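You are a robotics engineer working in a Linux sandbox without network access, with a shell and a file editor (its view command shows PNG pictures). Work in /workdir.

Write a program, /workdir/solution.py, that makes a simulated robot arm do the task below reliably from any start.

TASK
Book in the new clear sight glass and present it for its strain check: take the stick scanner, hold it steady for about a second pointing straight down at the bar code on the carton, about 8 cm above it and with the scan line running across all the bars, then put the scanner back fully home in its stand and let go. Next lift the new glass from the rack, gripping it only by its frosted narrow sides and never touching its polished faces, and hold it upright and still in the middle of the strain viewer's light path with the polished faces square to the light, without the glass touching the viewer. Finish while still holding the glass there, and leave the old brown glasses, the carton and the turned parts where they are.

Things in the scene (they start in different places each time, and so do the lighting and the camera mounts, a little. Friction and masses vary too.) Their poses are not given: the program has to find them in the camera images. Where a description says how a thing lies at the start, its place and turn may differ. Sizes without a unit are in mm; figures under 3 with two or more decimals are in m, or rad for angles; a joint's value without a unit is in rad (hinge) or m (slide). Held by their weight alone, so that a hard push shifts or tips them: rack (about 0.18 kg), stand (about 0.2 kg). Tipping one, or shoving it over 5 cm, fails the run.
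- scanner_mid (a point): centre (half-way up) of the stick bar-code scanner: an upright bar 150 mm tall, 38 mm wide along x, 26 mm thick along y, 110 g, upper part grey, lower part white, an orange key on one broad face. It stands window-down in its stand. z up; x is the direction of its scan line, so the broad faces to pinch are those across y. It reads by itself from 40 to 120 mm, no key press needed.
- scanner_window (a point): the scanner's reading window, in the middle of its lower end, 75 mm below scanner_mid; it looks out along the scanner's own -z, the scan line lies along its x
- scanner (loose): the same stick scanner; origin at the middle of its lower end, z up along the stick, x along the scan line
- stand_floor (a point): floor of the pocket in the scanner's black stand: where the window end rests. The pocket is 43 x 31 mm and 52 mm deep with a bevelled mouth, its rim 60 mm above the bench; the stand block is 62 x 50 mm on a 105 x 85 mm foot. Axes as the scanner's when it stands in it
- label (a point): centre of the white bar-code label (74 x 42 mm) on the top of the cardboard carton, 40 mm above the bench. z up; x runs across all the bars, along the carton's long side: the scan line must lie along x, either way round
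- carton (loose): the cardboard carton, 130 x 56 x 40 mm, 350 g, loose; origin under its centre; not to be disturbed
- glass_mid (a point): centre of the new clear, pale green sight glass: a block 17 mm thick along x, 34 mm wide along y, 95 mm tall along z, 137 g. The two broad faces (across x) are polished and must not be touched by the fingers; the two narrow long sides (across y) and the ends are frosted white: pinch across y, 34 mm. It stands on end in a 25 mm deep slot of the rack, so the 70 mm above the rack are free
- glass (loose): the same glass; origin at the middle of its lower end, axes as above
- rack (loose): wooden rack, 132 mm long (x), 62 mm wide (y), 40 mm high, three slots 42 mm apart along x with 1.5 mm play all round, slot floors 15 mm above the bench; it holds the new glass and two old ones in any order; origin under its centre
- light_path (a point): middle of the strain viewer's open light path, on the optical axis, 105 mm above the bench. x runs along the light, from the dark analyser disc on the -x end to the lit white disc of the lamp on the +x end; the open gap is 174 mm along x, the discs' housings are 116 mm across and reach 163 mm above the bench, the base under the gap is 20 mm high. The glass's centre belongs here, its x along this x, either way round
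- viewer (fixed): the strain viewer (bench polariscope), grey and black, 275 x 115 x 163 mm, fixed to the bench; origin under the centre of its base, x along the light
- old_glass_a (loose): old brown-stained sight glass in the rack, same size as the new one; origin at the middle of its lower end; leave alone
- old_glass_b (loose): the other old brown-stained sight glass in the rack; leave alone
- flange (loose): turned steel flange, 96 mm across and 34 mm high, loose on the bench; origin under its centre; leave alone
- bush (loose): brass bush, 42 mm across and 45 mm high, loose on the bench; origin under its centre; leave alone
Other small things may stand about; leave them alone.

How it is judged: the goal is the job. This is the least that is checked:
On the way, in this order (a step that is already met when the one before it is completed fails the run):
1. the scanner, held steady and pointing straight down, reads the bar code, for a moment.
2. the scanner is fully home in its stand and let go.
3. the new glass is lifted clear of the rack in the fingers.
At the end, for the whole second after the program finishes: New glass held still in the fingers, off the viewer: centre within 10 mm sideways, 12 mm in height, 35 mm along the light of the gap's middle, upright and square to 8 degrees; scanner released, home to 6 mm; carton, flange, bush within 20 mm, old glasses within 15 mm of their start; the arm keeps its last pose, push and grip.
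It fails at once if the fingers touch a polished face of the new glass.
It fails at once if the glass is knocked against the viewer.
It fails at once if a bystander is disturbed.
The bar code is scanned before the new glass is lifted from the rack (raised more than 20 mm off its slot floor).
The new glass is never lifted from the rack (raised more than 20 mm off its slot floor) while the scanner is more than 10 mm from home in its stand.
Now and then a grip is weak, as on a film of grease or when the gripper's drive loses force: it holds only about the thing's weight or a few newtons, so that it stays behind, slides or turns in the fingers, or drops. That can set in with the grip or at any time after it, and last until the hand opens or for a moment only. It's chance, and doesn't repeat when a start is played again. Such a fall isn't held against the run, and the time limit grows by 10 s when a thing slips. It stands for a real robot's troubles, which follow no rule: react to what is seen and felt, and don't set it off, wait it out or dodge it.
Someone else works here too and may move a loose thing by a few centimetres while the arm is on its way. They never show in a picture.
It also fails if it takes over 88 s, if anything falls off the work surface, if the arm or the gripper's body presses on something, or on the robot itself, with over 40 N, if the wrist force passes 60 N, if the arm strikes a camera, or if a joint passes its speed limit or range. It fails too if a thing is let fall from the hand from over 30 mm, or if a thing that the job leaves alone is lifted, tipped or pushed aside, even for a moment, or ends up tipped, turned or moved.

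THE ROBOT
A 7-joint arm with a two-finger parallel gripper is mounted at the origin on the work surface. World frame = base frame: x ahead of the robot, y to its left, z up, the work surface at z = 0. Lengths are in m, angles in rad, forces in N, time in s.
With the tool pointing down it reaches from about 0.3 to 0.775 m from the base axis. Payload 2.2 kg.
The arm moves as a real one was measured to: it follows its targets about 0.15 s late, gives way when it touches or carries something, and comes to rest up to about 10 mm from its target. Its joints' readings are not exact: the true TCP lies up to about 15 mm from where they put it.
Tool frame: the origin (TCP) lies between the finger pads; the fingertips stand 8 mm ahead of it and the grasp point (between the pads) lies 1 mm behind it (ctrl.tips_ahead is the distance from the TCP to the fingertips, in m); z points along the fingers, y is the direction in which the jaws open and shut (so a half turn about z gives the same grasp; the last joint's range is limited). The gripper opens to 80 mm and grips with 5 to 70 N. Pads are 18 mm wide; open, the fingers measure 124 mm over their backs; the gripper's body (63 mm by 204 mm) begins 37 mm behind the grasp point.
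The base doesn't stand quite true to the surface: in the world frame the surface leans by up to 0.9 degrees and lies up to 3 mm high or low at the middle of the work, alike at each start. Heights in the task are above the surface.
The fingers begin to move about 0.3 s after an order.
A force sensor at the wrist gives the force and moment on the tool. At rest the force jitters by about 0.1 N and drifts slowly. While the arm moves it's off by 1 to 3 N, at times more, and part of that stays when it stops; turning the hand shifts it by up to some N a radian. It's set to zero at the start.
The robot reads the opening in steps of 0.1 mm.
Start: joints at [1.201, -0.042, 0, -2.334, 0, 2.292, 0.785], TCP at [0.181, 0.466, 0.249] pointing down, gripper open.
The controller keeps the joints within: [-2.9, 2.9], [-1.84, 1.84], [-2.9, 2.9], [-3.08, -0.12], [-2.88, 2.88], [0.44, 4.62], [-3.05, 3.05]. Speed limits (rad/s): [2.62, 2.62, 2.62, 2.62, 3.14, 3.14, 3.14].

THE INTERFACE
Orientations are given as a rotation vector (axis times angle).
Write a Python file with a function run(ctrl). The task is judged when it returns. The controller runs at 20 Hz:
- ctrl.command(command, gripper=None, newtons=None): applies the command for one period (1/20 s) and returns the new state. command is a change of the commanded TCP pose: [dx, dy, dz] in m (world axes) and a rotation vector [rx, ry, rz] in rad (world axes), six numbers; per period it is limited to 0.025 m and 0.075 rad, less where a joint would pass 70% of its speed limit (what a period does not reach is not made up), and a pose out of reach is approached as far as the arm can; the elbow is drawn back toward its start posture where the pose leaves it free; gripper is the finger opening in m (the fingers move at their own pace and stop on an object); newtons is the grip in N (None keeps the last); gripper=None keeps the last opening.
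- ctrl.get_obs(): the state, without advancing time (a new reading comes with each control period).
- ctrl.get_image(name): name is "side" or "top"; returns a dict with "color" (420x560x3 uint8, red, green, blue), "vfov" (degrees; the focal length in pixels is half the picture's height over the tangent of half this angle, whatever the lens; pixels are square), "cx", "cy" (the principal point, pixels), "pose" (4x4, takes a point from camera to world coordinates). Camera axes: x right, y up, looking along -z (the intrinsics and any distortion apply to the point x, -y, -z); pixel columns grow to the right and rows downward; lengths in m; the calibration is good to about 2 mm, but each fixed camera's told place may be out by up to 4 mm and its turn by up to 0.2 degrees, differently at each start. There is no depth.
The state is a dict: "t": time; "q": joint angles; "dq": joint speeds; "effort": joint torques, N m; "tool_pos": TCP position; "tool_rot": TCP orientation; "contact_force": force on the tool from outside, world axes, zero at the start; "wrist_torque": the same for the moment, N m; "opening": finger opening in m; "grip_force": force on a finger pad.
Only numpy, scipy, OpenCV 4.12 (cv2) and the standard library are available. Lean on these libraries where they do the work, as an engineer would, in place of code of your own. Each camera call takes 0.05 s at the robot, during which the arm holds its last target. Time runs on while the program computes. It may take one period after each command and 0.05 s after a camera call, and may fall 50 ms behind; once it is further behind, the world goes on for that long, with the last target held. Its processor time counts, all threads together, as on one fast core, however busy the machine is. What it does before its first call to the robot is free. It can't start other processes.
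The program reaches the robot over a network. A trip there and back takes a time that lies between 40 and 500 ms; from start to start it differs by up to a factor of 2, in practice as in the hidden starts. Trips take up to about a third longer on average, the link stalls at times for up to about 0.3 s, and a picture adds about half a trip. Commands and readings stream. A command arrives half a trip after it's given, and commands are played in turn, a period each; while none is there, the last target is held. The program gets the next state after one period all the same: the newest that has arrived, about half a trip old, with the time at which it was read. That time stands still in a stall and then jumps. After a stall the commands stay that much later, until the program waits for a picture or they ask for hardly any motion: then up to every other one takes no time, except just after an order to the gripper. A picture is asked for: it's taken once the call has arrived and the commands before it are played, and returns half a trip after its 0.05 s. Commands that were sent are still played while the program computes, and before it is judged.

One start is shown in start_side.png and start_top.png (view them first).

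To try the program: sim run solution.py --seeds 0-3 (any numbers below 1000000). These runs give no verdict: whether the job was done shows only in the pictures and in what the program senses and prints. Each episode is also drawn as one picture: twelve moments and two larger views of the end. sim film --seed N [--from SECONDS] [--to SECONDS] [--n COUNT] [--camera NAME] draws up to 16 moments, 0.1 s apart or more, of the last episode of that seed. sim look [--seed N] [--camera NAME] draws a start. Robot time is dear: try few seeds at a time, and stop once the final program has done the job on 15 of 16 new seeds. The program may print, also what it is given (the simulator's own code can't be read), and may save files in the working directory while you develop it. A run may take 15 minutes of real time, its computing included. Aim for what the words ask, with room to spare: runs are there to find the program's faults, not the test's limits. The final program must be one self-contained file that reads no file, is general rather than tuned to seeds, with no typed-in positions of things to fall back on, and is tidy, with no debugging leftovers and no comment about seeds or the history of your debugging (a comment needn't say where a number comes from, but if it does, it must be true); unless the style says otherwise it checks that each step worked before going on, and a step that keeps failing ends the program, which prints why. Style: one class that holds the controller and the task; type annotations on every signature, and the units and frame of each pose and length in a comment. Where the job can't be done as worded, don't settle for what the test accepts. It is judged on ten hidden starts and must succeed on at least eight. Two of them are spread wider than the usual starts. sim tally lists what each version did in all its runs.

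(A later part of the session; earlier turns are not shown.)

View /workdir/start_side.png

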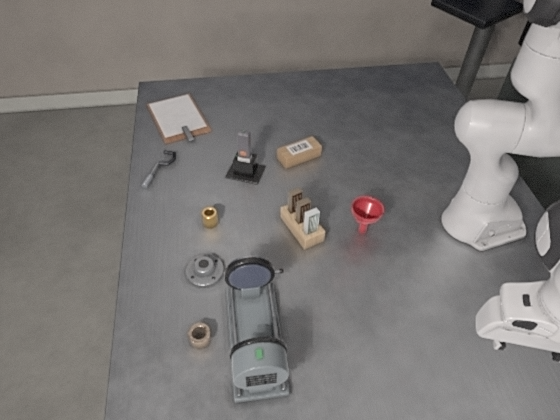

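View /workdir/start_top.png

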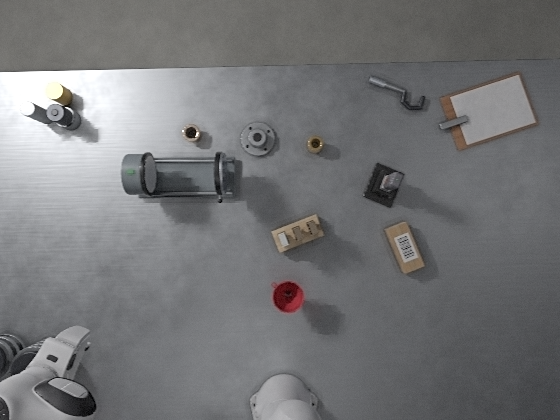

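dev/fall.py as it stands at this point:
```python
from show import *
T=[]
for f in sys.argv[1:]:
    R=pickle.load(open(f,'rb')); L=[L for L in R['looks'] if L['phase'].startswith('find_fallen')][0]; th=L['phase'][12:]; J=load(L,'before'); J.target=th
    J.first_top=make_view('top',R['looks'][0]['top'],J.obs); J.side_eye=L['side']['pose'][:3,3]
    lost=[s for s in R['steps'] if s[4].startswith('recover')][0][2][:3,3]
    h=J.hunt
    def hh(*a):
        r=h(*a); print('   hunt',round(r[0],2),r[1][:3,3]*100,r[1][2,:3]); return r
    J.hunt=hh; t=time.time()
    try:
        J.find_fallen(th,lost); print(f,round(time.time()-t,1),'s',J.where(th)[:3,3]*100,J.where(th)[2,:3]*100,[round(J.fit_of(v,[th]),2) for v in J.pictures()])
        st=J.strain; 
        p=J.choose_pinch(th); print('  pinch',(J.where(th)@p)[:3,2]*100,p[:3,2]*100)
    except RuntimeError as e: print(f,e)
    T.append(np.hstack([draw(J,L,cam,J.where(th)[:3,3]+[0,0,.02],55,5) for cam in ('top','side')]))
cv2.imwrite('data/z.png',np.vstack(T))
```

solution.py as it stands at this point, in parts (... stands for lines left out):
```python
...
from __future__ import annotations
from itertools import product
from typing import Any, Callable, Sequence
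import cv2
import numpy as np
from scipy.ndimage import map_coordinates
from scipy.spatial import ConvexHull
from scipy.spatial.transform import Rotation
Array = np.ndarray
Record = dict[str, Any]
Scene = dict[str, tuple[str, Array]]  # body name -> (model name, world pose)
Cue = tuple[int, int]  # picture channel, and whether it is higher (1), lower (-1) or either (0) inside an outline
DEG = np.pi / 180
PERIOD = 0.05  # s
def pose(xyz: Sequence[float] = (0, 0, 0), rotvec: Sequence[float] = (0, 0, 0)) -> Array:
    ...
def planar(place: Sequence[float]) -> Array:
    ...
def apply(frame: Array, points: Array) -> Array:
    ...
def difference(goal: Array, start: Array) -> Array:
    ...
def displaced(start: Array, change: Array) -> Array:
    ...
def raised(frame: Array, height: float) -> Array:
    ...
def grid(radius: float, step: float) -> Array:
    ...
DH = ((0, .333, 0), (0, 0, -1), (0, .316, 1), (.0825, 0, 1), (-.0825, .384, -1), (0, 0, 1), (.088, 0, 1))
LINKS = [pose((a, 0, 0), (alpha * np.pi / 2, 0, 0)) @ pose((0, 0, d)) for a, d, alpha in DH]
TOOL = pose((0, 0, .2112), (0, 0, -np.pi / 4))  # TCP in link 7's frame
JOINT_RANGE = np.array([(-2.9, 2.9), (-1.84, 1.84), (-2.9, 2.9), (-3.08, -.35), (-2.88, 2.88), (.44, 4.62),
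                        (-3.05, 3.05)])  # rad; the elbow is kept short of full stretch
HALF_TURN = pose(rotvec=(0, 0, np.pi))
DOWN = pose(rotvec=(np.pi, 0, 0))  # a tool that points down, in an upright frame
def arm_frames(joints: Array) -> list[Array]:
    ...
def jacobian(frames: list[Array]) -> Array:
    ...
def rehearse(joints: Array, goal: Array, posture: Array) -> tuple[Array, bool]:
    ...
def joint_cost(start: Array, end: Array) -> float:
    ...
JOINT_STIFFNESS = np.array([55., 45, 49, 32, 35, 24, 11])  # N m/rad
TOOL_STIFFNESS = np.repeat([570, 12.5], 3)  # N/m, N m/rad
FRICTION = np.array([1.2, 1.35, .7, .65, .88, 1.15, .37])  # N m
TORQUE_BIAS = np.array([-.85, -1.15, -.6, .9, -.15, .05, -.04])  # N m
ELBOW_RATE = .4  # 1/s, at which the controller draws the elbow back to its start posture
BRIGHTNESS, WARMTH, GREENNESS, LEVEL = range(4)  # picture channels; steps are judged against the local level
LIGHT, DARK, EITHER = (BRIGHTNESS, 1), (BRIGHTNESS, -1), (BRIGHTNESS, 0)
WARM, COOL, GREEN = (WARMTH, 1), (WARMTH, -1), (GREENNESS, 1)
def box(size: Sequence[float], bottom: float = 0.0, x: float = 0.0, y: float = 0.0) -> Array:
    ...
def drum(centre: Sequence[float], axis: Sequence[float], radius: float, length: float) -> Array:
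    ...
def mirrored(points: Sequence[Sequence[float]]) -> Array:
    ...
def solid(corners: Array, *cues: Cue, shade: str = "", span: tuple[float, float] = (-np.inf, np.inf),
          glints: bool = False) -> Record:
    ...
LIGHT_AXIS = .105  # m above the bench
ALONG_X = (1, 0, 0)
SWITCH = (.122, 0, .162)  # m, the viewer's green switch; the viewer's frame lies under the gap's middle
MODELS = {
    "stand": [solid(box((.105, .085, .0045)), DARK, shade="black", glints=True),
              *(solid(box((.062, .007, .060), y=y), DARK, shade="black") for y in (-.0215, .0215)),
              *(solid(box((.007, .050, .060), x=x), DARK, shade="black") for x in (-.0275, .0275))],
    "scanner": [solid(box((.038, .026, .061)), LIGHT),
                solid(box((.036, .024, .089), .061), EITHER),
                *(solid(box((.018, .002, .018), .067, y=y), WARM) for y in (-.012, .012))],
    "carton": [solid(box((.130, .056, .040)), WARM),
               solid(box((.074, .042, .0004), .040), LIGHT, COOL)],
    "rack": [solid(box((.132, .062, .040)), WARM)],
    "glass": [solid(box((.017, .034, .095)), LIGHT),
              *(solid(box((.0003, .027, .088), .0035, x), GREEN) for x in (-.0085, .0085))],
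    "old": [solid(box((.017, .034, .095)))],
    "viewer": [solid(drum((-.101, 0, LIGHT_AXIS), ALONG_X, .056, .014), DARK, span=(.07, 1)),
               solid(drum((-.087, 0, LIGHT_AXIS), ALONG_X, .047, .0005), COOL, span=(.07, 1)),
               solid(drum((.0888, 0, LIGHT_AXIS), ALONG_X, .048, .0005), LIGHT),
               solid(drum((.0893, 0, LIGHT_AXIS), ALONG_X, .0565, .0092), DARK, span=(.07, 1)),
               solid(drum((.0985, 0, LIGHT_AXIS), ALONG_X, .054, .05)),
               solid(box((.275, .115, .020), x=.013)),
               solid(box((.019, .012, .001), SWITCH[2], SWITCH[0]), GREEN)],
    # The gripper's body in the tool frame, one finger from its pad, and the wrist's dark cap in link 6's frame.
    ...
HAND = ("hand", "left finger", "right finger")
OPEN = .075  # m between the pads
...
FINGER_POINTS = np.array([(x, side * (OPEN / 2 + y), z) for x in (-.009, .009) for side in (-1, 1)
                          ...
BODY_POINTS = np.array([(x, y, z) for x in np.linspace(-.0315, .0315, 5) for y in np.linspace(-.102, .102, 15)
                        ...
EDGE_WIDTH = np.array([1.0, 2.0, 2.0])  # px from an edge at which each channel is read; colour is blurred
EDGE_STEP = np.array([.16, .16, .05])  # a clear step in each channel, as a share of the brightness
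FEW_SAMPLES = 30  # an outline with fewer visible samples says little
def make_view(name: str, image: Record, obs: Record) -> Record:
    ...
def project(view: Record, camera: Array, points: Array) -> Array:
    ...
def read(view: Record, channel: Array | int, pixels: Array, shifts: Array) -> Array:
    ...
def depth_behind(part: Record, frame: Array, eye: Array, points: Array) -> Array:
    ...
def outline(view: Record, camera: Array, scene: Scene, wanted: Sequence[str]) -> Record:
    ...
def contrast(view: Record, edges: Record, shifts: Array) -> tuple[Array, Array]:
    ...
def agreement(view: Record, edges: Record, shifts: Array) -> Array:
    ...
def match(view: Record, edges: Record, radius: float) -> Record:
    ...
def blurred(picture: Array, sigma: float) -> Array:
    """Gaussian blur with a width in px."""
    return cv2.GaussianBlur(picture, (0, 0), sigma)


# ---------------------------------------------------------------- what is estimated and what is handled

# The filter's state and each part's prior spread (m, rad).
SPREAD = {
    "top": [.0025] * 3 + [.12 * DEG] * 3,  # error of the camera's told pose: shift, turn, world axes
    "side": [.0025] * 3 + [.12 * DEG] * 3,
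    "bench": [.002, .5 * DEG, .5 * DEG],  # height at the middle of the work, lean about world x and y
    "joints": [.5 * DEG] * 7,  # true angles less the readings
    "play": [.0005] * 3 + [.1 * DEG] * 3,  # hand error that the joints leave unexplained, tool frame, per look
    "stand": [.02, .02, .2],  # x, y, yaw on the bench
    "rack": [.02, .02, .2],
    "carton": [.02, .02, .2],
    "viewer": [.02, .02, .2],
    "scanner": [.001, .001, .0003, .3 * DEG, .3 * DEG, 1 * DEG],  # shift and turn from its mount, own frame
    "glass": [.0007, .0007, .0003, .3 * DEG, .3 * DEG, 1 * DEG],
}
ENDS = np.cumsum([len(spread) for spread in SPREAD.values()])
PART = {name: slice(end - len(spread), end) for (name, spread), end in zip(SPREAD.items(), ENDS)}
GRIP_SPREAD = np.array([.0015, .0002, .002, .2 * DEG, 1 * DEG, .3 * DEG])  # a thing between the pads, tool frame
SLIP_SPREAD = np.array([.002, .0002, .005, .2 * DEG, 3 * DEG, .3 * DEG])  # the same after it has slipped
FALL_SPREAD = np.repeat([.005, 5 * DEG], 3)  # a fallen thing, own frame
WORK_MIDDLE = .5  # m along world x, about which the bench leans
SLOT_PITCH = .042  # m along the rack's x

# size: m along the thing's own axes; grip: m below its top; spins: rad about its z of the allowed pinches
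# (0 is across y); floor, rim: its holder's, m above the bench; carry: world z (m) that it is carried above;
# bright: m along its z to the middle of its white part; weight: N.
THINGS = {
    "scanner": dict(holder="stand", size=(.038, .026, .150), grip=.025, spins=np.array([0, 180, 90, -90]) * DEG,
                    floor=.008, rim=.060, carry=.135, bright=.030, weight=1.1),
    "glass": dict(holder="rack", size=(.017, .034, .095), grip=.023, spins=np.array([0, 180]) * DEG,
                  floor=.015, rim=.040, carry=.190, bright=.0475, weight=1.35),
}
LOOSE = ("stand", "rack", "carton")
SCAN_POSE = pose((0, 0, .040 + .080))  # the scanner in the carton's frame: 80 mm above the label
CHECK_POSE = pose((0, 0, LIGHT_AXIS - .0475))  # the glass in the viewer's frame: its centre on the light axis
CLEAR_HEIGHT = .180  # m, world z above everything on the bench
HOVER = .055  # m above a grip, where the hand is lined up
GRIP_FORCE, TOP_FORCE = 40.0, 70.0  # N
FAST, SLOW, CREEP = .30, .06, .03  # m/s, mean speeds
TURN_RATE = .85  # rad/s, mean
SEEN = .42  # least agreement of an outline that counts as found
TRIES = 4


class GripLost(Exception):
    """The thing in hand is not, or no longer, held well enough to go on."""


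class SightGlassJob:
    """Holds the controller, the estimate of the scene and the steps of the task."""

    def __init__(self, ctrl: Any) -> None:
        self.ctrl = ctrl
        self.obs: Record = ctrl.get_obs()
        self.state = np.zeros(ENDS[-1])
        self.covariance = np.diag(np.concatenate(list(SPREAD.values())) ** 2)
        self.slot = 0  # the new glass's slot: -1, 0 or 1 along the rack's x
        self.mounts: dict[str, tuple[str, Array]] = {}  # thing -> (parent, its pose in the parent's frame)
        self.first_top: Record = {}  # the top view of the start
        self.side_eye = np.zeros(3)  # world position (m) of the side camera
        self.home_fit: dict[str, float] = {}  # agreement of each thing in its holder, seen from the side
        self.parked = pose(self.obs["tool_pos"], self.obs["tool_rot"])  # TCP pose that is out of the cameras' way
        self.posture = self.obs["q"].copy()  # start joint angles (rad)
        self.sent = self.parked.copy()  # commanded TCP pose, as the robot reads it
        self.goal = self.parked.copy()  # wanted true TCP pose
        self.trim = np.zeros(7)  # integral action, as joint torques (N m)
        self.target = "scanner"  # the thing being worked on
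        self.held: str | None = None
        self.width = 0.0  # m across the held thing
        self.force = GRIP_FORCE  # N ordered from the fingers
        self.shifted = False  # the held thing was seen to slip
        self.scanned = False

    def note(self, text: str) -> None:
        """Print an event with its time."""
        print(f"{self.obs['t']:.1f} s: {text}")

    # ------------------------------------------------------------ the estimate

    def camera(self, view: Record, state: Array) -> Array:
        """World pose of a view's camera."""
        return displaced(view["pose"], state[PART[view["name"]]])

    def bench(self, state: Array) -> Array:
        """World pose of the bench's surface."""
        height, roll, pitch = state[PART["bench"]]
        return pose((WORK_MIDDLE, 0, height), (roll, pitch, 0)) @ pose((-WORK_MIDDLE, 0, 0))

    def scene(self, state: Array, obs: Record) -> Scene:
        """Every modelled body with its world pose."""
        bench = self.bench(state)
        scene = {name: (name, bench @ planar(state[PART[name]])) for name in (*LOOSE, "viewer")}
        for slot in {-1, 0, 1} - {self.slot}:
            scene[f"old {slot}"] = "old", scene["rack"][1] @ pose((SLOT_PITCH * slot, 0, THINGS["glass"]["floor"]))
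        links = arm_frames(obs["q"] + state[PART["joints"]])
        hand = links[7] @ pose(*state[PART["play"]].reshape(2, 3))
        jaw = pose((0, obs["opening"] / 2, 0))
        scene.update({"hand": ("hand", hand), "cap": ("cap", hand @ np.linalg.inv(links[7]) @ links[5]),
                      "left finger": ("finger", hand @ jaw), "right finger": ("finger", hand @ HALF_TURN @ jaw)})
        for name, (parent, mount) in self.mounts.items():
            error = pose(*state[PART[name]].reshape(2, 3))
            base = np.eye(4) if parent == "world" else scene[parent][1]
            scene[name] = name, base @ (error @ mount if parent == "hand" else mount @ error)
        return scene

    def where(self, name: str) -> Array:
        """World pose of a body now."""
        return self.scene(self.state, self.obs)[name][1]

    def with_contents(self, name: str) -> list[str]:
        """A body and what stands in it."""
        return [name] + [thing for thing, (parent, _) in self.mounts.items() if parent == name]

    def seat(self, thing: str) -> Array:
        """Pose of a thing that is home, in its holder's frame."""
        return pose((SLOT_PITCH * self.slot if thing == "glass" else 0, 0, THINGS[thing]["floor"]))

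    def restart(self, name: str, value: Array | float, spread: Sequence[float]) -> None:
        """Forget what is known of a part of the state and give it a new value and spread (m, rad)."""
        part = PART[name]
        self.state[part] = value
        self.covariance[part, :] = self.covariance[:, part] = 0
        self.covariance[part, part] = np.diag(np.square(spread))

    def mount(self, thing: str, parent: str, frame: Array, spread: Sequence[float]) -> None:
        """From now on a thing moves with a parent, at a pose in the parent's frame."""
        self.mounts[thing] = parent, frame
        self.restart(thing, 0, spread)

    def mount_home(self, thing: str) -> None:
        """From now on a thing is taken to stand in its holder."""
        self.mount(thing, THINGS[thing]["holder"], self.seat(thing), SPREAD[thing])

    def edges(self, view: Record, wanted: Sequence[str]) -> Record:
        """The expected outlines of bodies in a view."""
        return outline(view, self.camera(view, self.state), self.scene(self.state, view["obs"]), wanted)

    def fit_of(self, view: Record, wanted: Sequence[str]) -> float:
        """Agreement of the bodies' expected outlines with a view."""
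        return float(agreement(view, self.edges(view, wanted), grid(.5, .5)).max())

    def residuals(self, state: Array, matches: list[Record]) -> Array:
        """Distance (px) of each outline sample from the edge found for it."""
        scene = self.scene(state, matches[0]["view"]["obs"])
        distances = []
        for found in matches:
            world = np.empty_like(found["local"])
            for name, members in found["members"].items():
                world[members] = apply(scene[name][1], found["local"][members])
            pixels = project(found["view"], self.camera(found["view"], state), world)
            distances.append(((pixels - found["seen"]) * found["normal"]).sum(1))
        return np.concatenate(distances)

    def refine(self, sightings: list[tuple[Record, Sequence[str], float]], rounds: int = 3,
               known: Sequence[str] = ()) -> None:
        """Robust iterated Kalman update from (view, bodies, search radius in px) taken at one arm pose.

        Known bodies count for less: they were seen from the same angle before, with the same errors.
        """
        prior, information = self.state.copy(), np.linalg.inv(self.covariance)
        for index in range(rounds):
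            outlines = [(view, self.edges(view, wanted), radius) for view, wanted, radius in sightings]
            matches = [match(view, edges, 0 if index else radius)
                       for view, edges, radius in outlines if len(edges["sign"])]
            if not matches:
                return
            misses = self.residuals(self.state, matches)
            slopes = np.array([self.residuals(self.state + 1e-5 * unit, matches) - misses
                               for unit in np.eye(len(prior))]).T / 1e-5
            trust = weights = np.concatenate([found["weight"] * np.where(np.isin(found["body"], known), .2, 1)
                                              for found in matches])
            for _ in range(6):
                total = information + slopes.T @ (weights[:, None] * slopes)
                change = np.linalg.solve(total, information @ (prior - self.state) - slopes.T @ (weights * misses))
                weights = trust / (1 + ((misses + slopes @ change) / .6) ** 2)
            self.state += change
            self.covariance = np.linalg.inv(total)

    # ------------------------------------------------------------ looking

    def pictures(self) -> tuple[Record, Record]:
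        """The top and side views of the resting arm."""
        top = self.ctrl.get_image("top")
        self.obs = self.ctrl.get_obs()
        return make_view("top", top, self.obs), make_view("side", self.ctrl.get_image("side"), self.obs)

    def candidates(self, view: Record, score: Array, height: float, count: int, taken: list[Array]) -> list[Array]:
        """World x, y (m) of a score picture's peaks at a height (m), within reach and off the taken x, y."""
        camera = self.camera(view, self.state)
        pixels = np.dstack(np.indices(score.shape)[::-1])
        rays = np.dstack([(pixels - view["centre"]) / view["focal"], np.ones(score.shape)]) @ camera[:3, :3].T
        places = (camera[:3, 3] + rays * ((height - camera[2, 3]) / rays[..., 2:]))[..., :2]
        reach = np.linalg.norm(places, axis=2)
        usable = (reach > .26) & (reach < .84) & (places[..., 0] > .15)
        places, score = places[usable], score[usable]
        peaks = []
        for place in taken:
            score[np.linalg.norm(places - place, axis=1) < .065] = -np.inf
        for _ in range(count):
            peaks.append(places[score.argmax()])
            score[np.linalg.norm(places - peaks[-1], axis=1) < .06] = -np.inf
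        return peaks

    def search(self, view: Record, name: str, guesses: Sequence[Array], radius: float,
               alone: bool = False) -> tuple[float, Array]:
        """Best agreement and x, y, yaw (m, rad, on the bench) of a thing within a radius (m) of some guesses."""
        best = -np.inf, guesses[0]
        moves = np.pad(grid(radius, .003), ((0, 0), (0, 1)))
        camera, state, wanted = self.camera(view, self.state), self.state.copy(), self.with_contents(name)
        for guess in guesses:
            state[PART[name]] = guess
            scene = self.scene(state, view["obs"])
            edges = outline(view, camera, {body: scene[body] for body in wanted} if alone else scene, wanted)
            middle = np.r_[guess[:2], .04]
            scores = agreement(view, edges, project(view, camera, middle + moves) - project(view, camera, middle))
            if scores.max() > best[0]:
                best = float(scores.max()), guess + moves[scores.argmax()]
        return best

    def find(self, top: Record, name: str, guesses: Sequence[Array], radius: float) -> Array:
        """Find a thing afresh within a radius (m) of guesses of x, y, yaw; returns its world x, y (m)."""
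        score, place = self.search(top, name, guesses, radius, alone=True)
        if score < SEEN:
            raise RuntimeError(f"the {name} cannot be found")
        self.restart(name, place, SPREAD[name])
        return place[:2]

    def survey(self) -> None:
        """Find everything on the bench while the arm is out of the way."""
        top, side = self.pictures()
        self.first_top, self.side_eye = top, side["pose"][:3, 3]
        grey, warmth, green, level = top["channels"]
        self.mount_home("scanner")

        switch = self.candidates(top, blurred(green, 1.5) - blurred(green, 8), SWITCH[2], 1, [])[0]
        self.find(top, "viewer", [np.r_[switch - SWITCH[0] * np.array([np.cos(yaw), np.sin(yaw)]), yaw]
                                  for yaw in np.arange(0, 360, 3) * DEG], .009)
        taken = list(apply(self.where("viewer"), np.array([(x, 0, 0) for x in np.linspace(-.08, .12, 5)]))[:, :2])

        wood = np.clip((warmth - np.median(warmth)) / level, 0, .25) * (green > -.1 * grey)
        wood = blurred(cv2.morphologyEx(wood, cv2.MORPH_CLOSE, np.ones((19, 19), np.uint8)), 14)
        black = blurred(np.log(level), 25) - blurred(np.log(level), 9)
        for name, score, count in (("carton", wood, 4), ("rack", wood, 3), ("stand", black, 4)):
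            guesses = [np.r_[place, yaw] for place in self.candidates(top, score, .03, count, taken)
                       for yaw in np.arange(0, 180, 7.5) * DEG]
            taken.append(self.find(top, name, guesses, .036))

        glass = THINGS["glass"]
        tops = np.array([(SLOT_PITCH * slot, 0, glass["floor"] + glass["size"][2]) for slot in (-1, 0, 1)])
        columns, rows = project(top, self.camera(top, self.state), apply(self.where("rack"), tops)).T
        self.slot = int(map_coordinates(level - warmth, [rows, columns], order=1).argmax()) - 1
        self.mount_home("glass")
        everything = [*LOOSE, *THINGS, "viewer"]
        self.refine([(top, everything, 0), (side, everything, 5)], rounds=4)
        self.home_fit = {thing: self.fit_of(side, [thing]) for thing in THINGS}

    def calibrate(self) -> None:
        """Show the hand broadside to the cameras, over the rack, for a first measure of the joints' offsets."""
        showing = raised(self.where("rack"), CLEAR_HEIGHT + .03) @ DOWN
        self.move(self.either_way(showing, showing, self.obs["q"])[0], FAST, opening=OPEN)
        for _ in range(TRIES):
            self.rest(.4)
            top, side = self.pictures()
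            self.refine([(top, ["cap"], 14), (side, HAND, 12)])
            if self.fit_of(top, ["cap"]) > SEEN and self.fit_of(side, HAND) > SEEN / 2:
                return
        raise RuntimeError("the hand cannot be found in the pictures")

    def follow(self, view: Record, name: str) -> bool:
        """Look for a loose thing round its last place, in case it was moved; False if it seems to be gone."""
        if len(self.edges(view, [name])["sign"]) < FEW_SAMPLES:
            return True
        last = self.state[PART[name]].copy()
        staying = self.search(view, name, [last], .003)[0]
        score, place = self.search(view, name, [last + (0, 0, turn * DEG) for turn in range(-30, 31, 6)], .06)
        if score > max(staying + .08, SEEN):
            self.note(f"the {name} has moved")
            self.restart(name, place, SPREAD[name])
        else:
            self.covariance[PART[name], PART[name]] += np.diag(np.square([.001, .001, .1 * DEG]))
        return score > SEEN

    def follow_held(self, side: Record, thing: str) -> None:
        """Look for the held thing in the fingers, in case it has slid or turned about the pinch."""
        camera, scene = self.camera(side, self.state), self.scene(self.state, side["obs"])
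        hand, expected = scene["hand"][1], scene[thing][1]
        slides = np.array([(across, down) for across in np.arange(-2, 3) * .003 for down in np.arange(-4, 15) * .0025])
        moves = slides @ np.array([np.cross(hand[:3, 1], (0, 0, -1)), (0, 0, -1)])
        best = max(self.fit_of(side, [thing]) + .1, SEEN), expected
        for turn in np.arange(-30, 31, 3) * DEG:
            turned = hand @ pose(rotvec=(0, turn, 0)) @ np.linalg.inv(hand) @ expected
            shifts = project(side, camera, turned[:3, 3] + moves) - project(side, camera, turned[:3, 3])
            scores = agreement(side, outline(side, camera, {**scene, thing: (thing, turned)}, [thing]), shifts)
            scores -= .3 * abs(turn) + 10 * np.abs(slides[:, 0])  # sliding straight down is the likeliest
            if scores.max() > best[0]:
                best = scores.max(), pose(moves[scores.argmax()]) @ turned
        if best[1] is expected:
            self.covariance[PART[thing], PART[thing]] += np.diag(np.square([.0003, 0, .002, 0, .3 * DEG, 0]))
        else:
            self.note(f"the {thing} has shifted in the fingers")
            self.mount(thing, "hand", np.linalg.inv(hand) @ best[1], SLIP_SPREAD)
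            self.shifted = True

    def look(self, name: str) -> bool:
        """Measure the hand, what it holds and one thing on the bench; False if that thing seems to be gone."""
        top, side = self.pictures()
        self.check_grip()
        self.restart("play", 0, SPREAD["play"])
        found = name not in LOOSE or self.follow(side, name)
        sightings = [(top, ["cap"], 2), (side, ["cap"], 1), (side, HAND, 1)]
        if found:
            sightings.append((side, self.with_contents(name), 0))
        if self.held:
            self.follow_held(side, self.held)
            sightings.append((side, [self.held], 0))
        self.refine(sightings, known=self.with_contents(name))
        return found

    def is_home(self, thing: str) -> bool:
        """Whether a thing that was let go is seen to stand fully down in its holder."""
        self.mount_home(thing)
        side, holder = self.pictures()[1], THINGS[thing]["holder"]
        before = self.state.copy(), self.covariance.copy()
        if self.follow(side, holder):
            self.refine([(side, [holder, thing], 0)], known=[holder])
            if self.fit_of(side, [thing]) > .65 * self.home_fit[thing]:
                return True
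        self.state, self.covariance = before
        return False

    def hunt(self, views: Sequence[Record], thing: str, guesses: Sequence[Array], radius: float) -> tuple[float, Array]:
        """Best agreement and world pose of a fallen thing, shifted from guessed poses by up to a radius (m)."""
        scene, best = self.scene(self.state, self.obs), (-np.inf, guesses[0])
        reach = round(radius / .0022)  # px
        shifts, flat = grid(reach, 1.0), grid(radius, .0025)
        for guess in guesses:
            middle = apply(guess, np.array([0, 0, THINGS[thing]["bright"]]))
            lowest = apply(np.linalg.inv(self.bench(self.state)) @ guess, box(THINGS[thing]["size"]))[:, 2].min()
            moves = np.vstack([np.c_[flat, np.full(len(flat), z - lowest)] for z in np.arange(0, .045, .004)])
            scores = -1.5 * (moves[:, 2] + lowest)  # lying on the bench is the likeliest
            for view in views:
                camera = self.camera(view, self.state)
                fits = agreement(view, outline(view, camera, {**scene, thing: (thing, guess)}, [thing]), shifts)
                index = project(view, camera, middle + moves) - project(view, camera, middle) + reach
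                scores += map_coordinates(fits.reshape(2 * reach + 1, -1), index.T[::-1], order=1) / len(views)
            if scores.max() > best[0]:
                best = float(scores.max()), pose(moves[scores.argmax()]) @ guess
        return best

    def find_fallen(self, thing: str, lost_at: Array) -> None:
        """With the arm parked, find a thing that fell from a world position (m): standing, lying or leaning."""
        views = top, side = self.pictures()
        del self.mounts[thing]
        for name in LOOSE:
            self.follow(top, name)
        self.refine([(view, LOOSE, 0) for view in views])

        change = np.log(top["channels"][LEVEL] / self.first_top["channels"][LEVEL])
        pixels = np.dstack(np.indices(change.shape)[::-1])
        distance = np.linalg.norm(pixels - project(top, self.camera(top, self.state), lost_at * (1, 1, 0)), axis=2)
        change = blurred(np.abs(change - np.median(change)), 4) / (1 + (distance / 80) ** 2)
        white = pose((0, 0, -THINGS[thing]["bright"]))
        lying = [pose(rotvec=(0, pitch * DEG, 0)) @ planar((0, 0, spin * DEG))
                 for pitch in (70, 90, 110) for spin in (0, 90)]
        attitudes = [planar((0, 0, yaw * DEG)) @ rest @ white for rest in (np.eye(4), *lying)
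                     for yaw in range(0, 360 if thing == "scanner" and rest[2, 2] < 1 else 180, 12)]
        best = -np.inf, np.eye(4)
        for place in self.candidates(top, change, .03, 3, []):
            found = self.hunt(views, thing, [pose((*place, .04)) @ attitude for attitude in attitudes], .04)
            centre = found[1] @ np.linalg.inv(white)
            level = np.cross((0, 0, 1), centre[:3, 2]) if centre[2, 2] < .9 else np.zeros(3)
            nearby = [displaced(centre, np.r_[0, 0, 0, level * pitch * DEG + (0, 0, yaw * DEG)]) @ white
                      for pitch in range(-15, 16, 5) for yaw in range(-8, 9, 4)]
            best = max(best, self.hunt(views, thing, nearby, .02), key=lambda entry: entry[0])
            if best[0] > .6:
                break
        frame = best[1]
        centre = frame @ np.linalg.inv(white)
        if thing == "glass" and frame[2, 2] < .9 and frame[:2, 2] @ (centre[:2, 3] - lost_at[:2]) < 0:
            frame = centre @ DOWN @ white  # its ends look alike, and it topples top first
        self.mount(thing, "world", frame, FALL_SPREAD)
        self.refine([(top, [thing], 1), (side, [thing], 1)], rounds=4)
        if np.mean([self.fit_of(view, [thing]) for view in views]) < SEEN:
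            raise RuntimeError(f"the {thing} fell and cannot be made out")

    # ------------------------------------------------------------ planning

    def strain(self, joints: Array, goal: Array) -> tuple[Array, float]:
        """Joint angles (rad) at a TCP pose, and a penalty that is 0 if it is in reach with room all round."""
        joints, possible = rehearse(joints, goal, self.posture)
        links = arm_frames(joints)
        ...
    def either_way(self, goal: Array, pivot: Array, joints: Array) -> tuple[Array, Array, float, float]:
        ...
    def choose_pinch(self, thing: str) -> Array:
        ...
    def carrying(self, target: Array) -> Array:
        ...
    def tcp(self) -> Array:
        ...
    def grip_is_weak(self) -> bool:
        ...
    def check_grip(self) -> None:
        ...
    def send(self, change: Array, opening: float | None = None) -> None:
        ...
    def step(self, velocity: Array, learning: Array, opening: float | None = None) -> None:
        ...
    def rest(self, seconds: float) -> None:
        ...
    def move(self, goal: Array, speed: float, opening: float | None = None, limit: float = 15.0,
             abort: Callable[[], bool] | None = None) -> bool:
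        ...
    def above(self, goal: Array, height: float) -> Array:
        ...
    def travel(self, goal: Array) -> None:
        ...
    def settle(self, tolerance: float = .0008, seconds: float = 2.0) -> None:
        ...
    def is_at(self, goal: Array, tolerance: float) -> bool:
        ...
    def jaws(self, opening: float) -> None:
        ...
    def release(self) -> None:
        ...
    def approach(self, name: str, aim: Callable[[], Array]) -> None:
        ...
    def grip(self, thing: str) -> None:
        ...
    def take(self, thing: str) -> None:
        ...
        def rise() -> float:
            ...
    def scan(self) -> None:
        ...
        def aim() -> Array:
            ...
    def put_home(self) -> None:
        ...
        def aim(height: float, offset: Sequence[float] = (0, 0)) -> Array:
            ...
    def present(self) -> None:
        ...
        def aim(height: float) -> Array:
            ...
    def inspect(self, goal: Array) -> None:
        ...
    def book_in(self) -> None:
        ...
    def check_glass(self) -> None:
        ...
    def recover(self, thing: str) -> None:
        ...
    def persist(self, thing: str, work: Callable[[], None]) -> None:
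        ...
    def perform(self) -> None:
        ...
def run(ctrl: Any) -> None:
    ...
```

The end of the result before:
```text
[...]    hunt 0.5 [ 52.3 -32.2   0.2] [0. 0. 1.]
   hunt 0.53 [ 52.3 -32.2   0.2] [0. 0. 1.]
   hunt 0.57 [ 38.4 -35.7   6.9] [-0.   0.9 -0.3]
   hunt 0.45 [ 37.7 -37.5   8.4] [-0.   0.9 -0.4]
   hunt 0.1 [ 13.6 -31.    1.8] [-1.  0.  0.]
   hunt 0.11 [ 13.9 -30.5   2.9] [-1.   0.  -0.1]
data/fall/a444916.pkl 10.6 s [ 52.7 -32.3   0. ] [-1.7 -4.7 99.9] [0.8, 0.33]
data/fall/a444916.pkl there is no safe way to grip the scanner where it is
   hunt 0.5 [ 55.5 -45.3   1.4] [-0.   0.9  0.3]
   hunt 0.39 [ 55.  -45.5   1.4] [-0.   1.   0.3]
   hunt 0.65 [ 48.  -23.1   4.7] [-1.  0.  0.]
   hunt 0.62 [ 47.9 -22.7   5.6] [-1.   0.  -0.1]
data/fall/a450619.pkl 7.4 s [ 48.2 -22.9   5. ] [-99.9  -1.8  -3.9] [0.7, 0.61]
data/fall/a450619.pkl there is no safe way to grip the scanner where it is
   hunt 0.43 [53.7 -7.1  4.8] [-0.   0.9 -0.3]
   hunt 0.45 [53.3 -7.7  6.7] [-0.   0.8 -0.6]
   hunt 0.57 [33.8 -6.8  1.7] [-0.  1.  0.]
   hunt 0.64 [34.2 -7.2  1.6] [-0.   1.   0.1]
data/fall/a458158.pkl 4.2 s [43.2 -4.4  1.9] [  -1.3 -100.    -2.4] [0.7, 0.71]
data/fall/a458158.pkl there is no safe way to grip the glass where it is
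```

```bash
cd /workdir; export OMP_NUM_THREADS=1; python3 - <<'E'
s=open('solution.py').read()
a=s.index("    def hunt("); b=s.index("    # ------------------------------------------------------------ planning")
s=s[:a]+'''    def hunt(self, views: Sequence[Record], thing: str, guesses: Sequence[Array], radius: float,
             heights: Sequence[float]) -> tuple[float, Array]:
        """Best agreement and world pose of a fallen thing.

        Each guessed pose is shifted sideways by up to a radius (m), with its lowest corner at each of the
        heights (m above the bench).
        """
        best = -np.inf, guesses[0]
        reach = round(radius / .002)  # px
        shifts, flat, corners = grid(reach, 1.0), grid(radius, .0025), box(THINGS[thing]["size"])
        cameras, to_bench = [self.camera(view, self.state) for view in views], np.linalg.inv(self.bench(self.state))
        for guess in guesses:
            middle, lowest = apply(guess, corners).mean(0), apply(to_bench @ guess, corners)[:, 2].min()
            moves = np.vstack([np.c_[flat, np.full(len(flat), height - lowest)] for height in heights])
            scores = np.zeros(len(moves))
            for view, camera in zip(views, cameras):
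                edges = outline(view, camera, {thing: (thing, guess)}, [thing])
                fits = agreement(view, {key: value[::2] for key, value in edges.items()}, shifts)
                index = project(view, camera, middle + moves) - project(view, camera, middle) + reach
                scores += map_coordinates(fits.reshape(2 * reach + 1, -1), index.T[::-1], order=1) / len(views)
            if scores.max() > best[0]:
                best = float(scores.max()), pose(moves[scores.argmax()]) @ guess
        return best

    def new_spots(self, top: Record, thing: str, lost_at: Array) -> list[Array]:
        """World x, y (m) where the top view differs most from the start, near a world position (m)."""
        camera = self.camera(top, self.state)
        change = np.log(top["channels"][LEVEL] / self.first_top["channels"][LEVEL])
        change = np.abs(change - np.median(change))
        home = apply(self.where(THINGS[thing]["holder"]) @ self.seat(thing), box(THINGS[thing]["size"]))
        vacated = cv2.convexHull(project(top, camera, home).round().astype(np.int32))
        cv2.polylines(cv2.fillConvexPoly(change, vacated, 0), [vacated], True, 0, 5)
        pixels = np.dstack(np.indices(change.shape)[::-1])
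        distance = np.linalg.norm(pixels - project(top, camera, lost_at * (1, 1, 0)), axis=2)
        return self.candidates(top, blurred(change, 6) / (1 + (distance / 80) ** 2), .04, 3, [])

    def find_fallen(self, thing: str, lost_at: Array) -> None:
        """With the arm parked, find a thing that fell from a world position (m): standing, lying or leaning."""
        views = top, side = self.pictures()
        del self.mounts[thing]
        for name in LOOSE:
            self.follow(top, name)
        self.refine([(view, LOOSE, 0) for view in views], known=LOOSE)

        half = THINGS[thing]["size"][2] / 2
        foot, quarter = pose((0, 0, -half)), planar((0, 0, np.pi / 2))  # the thing's pose in a frame at its centre
        lying, spots = pose(rotvec=(0, np.pi / 2, 0)), self.new_spots(top, thing, lost_at)
        leads = []
        for spot, (rests, height, yaws) in product(spots, (([np.eye(4)], half, 180), ([lying, lying @ quarter], .02, 360))):
            guesses = [pose((*spot, height + .02), (0, 0, yaw * DEG)) @ rest @ foot
                       for rest in rests for yaw in range(0, yaws, 10)]
            leads.append(self.hunt([top], thing, guesses, .05, [.02]))

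        found, before = [], (self.state.copy(), self.covariance.copy())
        for _, lead in sorted(leads, key=lambda entry: -entry[0])[:3]:
            centre = lead @ np.linalg.inv(foot)
            level = np.cross((0, 0, 1), centre[:3, 2])
            pitches = range(-40, 41, 8) if centre[2, 2] < .9 else [0]
            guesses = [displaced(centre, np.r_[0, 0, 0, level * pitch * DEG + (0, 0, yaw * DEG)]) @ roll @ foot
                       for pitch in pitches for yaw in (-4, 0, 4) for roll in (np.eye(4), quarter)]
            self.mount(thing, "world", self.hunt(views, thing, guesses, .025, np.arange(12) * .004)[1], FALL_SPREAD)
            self.refine([(view, [thing], 0) for view in views], rounds=4)
            found.append((min(self.fit_of(view, [thing]) for view in views), self.where(thing)))
            self.state, self.covariance = before[0].copy(), before[1].copy()
            if found[-1][0] > .65:
                break
        score, frame = max(found, key=lambda entry: entry[0])
        if score < SEEN:
            raise RuntimeError(f"the {thing} fell and cannot be made out")
        centre = frame @ np.linalg.inv(foot)
        if thing == "glass" and frame[2, 2] < .9 and frame[:2, 2] @ (centre[:2, 3] - lost_at[:2]) < 0:
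            frame = centre @ DOWN @ foot  # its ends look alike, and it topples top first
        self.mount(thing, "world", frame, FALL_SPREAD)
        self.refine([(view, [thing], 0) for view in views])

'''+s[b:]
s=s.replace(" bright=.030,","").replace(" bright=.0475,","").replace("# bright: m along its z to the middle of its white part; weight: N.","# weight: N.")
open('solution.py','w').write(s)
t=open('dev/fall.py').read()
t=t.replace("st=J.strain; ","st=J.strain\n        def ss(q,g):\n            r=st(q,g); V and print('      ',g[:3,3]*100,g[:3,2]*10,g[:3,1]*10,round(r[1],1),r[0]/DEG); return r\n        J.strain=ss").replace("T=[]","T=[]; import os; V=os.environ.get('V')")
open('dev/fall.py','w').write(t)
E
python3 dev/fall.py data/fall/a*.pkl; V=1 python3 dev/fall.py data/fall/a450619.pkl | tail -32;python3 dev/fall.py data/fall/a*.pkl >/dev/null
```

View /workdir/data/z.png

```text
   hunt 0.54 [ 36.8 -39.8   2.1] [0. 0. 1.]
   hunt 0.39 [ 27.8 -50.6   3.4] [-0.  1.  0.]
   hunt 0.1 [ 13.8 -35.    1.9] [0. 0. 1.]
   hunt 0.15 [ 15.6 -40.    3.8] [-1.  0.  0.]
   hunt 0.47 [21.1 18.5  1.6] [0. 0. 1.]
   hunt 0.54 [11.8 18.   3.5] [-1.  0.  0.]
   hunt 0.32 [13.2 19.   2.8] [-0.8  0.   0.5]
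   hunt 0.58 [ 36.1 -41.3   4.5] [0. 0. 1.]
   hunt 0.27 [21.6 18.2  3.7] [0. 0. 1.]
data/fall/a444916.pkl 2.8 s [ 36.1 -41.8   4.2] [ 4.7  4.  99.8] [0.47, 0.76]
data/fall/a444916.pkl there is no safe way to grip the scanner where it is
   hunt 0.46 [ 43.4 -20.1   2. ] [0. 0. 1.]
   hunt 0.66 [ 47.9 -23.1   3.4] [-0.  1.  0.]
   hunt 0.35 [ 36.1 -20.9   2. ] [0. 0. 1.]
   hunt 0.66 [ 47.8 -23.2   3.3] [-0.  1.  0.]
   hunt 0.33 [ 36.1 -27.4   2. ] [0. 0. 1.]
   hunt 0.35 [ 32.9 -26.7   3.9] [-1.  0.  0.]
   hunt 0.61 [ 47.9 -22.6   5.3] [-0.  1.  0.]
   hunt 0.61 [ 47.8 -22.7   5.3] [-0.  1.  0.]
   hunt 0.36 [ 45.7 -21.4   1.2] [0. 0. 1.]
data/fall/a450619.pkl 2.5 s [ 48.2 -22.5   5.3] [ 9.6 99.5 -3.3] [0.58, 0.58]
data/fall/a450619.pkl there is no safe way to grip the scanner where it is
   hunt 0.43 [41.5 -4.7  1.9] [0. 0. 1.]
   hunt 0.43 [34.2 -7.4  3.6] [-0.  1.  0.]
   hunt 0.4 [41.5 -4.8  1.9] [0. 0. 1.]
   hunt 0.44 [43.  -4.2  3.6] [-0.  1.  0.]
   hunt 0.38 [53.3 -6.4  2. ] [0. 0. 1.]
   hunt 0.5 [51.8  1.   3.7] [-0.  1.  0.]
   hunt 0.48 [51.5  0.3  6.2] [ 0.   0.9 -0.4]
   hunt 0.6 [43.1 -4.5  1.6] [-0.  1.  0.]
data/fall/a458158.pkl 2.1 s [43.2 -4.5  1.7] [  1.4 100.    0.5] [0.7, 0.71]
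data/fall/a458158.pkl there is no safe way to grip the glass where it is
       [ 59.5 -38.5  13.4] [-0.   7.  -7.1] [10.   0.1  0.1] 100.0 [   1.3   16.8  -44.2 -180.6 -125.9  256.1   12.4]
       [ 35.7 -23.    5.3] [ 6.  -0.6 -8. ] [ 0.3 -9.9  1. ] 100.0 [ -37.    32.4  -13.2 -156.4  -42.9  228.    35.3]
       [ 44.2 -19.7  24.5] [ 4.  -7.2 -5.7] [8.7 4.9 0. ] 0.0 [  82.8   46.8  -92.4 -161.3    5.4  190.8  -76.3]
       [ 44.5 -20.4  24.5] [-4.   7.1 -5.8] [-8.7 -4.9 -0. ] 100.0 [ 525.   333.3   89.8 -117.9 -388.   753.2  529.3]
       [ 59.5 -37.7  13.4] [ 0.1 -8.2 -5.7] [10.   0.1  0.1] 0.0 [  19.4   53.2  -52.7 -105.4  -36.6  156.8  -25.8]
       [ 59.5 -38.5  13.4] [-0.1  8.2 -5.8] [-10.   -0.1  -0.1] 100.0 [ 577.6   81.3 -254.4 -283.6 -416.1  345.  -406.2]
       [ 35.7 -23.    5.3] [ 6.  -0.6 -8. ] [-0.3  9.9 -1. ] 100.0 [ 212.9  -41.5 -227.5 -149.2  147.1  217.1 -303.8]
       [ 44.2 -19.7  24.5] [ 4.  -7.2 -5.7] [-8.7 -4.9 -0. ] 100.0 [ 120.3  -26.8 -117.1 -143.7   72.9  248.3 -349.2]
       [ 44.5 -20.4  24.5] [-4.   7.1 -5.8] [8.7 4.9 0. ] 100.0 [ 129.1 -114.5  -43.   -65.7  108.5  313.3 -221.1]
       [ 59.5 -37.7  13.4] [ 0.1 -8.2 -5.7] [-10.   -0.1  -0.1] 100.0 [ 142.6  -83.8 -122.8  -47.8   61.8  261.5 -387.2]
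       [ 59.5 -38.5  13.4] [-0.1  8.2 -5.8] [10.   0.1  0.1] 100.0 [-419.6 -353.6 -295.  -180.3  389.3  403.5 -438.6]
       [ 35.7 -23.    5.2] [ 3.8 -0.8 -9.2] [ 0.3 -9.9  1. ] 100.0 [ -37.9   22.2   -8.5 -156.4  -42.3  203.3   39.5]
       [ 44.2 -19.7  24.5] [ 4.6 -8.2 -3.4] [8.7 4.9 0. ] 0.0 [  80.3   73.6  -90.5 -162.1  -20.9  199.9  -35.8]
       [ 44.4 -20.3  24.5] [-4.6  8.2 -3.5] [-8.7 -4.9 -0. ] 0.0 [-35.5  36.3  -1.3 -87.5  27.1  58.6  67.9]
       [ 59.5 -37.8  13.4] [ 0.1 -9.4 -3.4] [10.   0.1  0.1] 0.0 [  28.3   65.8  -61.9 -104.7  -41.7  155.2  -11.8]
       [ 59.5 -38.4  13.4] [-0.1  9.4 -3.5] [-10.   -0.1  -0.1] 100.0 [ -44.8   43.1  -77.8   15.7 -101.4  321.7  -98.2]
       [ 35.7 -23.    5.2] [ 3.8 -0.8 -9.2] [-0.3  9.9 -1. ] 100.0 [ -68.5   22.8   30.  -160.4   -1.   199.8 -179.4]
       [ 44.2 -19.7  24.5] [ 4.6 -8.2 -3.4] [-8.7 -4.9 -0. ] 100.0 [  77.5   86.   -97.7 -156.5  -56.7  206.2 -180.2]
       [ 44.4 -20.3  24.5] [-4.6  8.2 -3.5] [8.7 4.9 0. ] 0.0 [ -54.2   38.2   22.3  -88.5   19.5   62.6 -103.8]
       [ 59.5 -37.8  13.4] [ 0.1 -9.4 -3.4] [-10.   -0.1  -0.1] 100.0 [ -18.4   40.8   -2.8 -100.8  -92.7  119.9 -175.7]
       [ 59.5 -38.4  13.4] [-0.1  9.4 -3.5] [10.   0.1  0.1] 117.0 [-29.4 135.7  42.1  77.7  13.4  16.2 -61.4]
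       [ 35.7 -23.    4.9] [ 0.4 -0.9 -9.9] [ 0.3 -9.9  1. ] 100.0 [ -29.9   16.    -4.6 -152.7  -17.2  173.1   25.7]
       [ 44.3 -20.   24.5] [ 4.9 -8.7  0.1] [8.7 4.9 0. ] 0.0 [  12.1    1.2  -17.4 -155.7 -122.4  102.8   25.9]
       [ 44.3 -20.1  24.5] [-4.9  8.7 -0.1] [-8.7 -4.9 -0. ] 0.0 [-37.3  48.5  -1.6 -77.1  35.5  41.2  71.9]
       [ 59.5 -38.   13.5] [  0.1 -10.    0. ] [10.   0.1  0.1] 35.1 [  2.8  51.6 -24.5 -97.9 -91.7 112.9  14.7]
       [ 59.5 -38.1  13.5] [-0.1 10.  -0. ] [-10.   -0.1  -0.1] 159.0 [-102.5  154.4  -39.9  123.9 -183.1   74.3  187.1]
       [ 35.7 -23.    4.9] [ 0.4 -0.9 -9.9] [-0.3  9.9 -1. ] 100.0 [ -29.9   16.    -4.7 -152.7  -17.4  173.2 -154.1]
       [ 44.3 -20.   24.5] [ 4.9 -8.7  0.1] [-8.7 -4.9 -0. ] 0.0 [   7.3    1.2  -12.6 -155.7 -122.4  102.7 -154.1]
       [ 44.3 -20.1  24.5] [-4.9  8.7 -0.1] [8.7 4.9 0. ] 0.0 [-54.1  50.4  21.8 -78.8  27.6  47.2 -97.8]
       [ 59.5 -38.   13.5] [  0.1 -10.    0. ] [-10.   -0.1  -0.1] 135.1 [  -4.5   49.4  -15.4  -98.   -96.9  107.8 -165.6]
       [ 59.5 -38.1  13.5] [-0.1 10.  -0. ] [10.   0.1  0.1] 100.0 [-81.7  60.3  35.9 -93.9  18.   79.9 -86.3]
data/fall/a450619.pkl there is no safe way to grip the scanner where it is
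```

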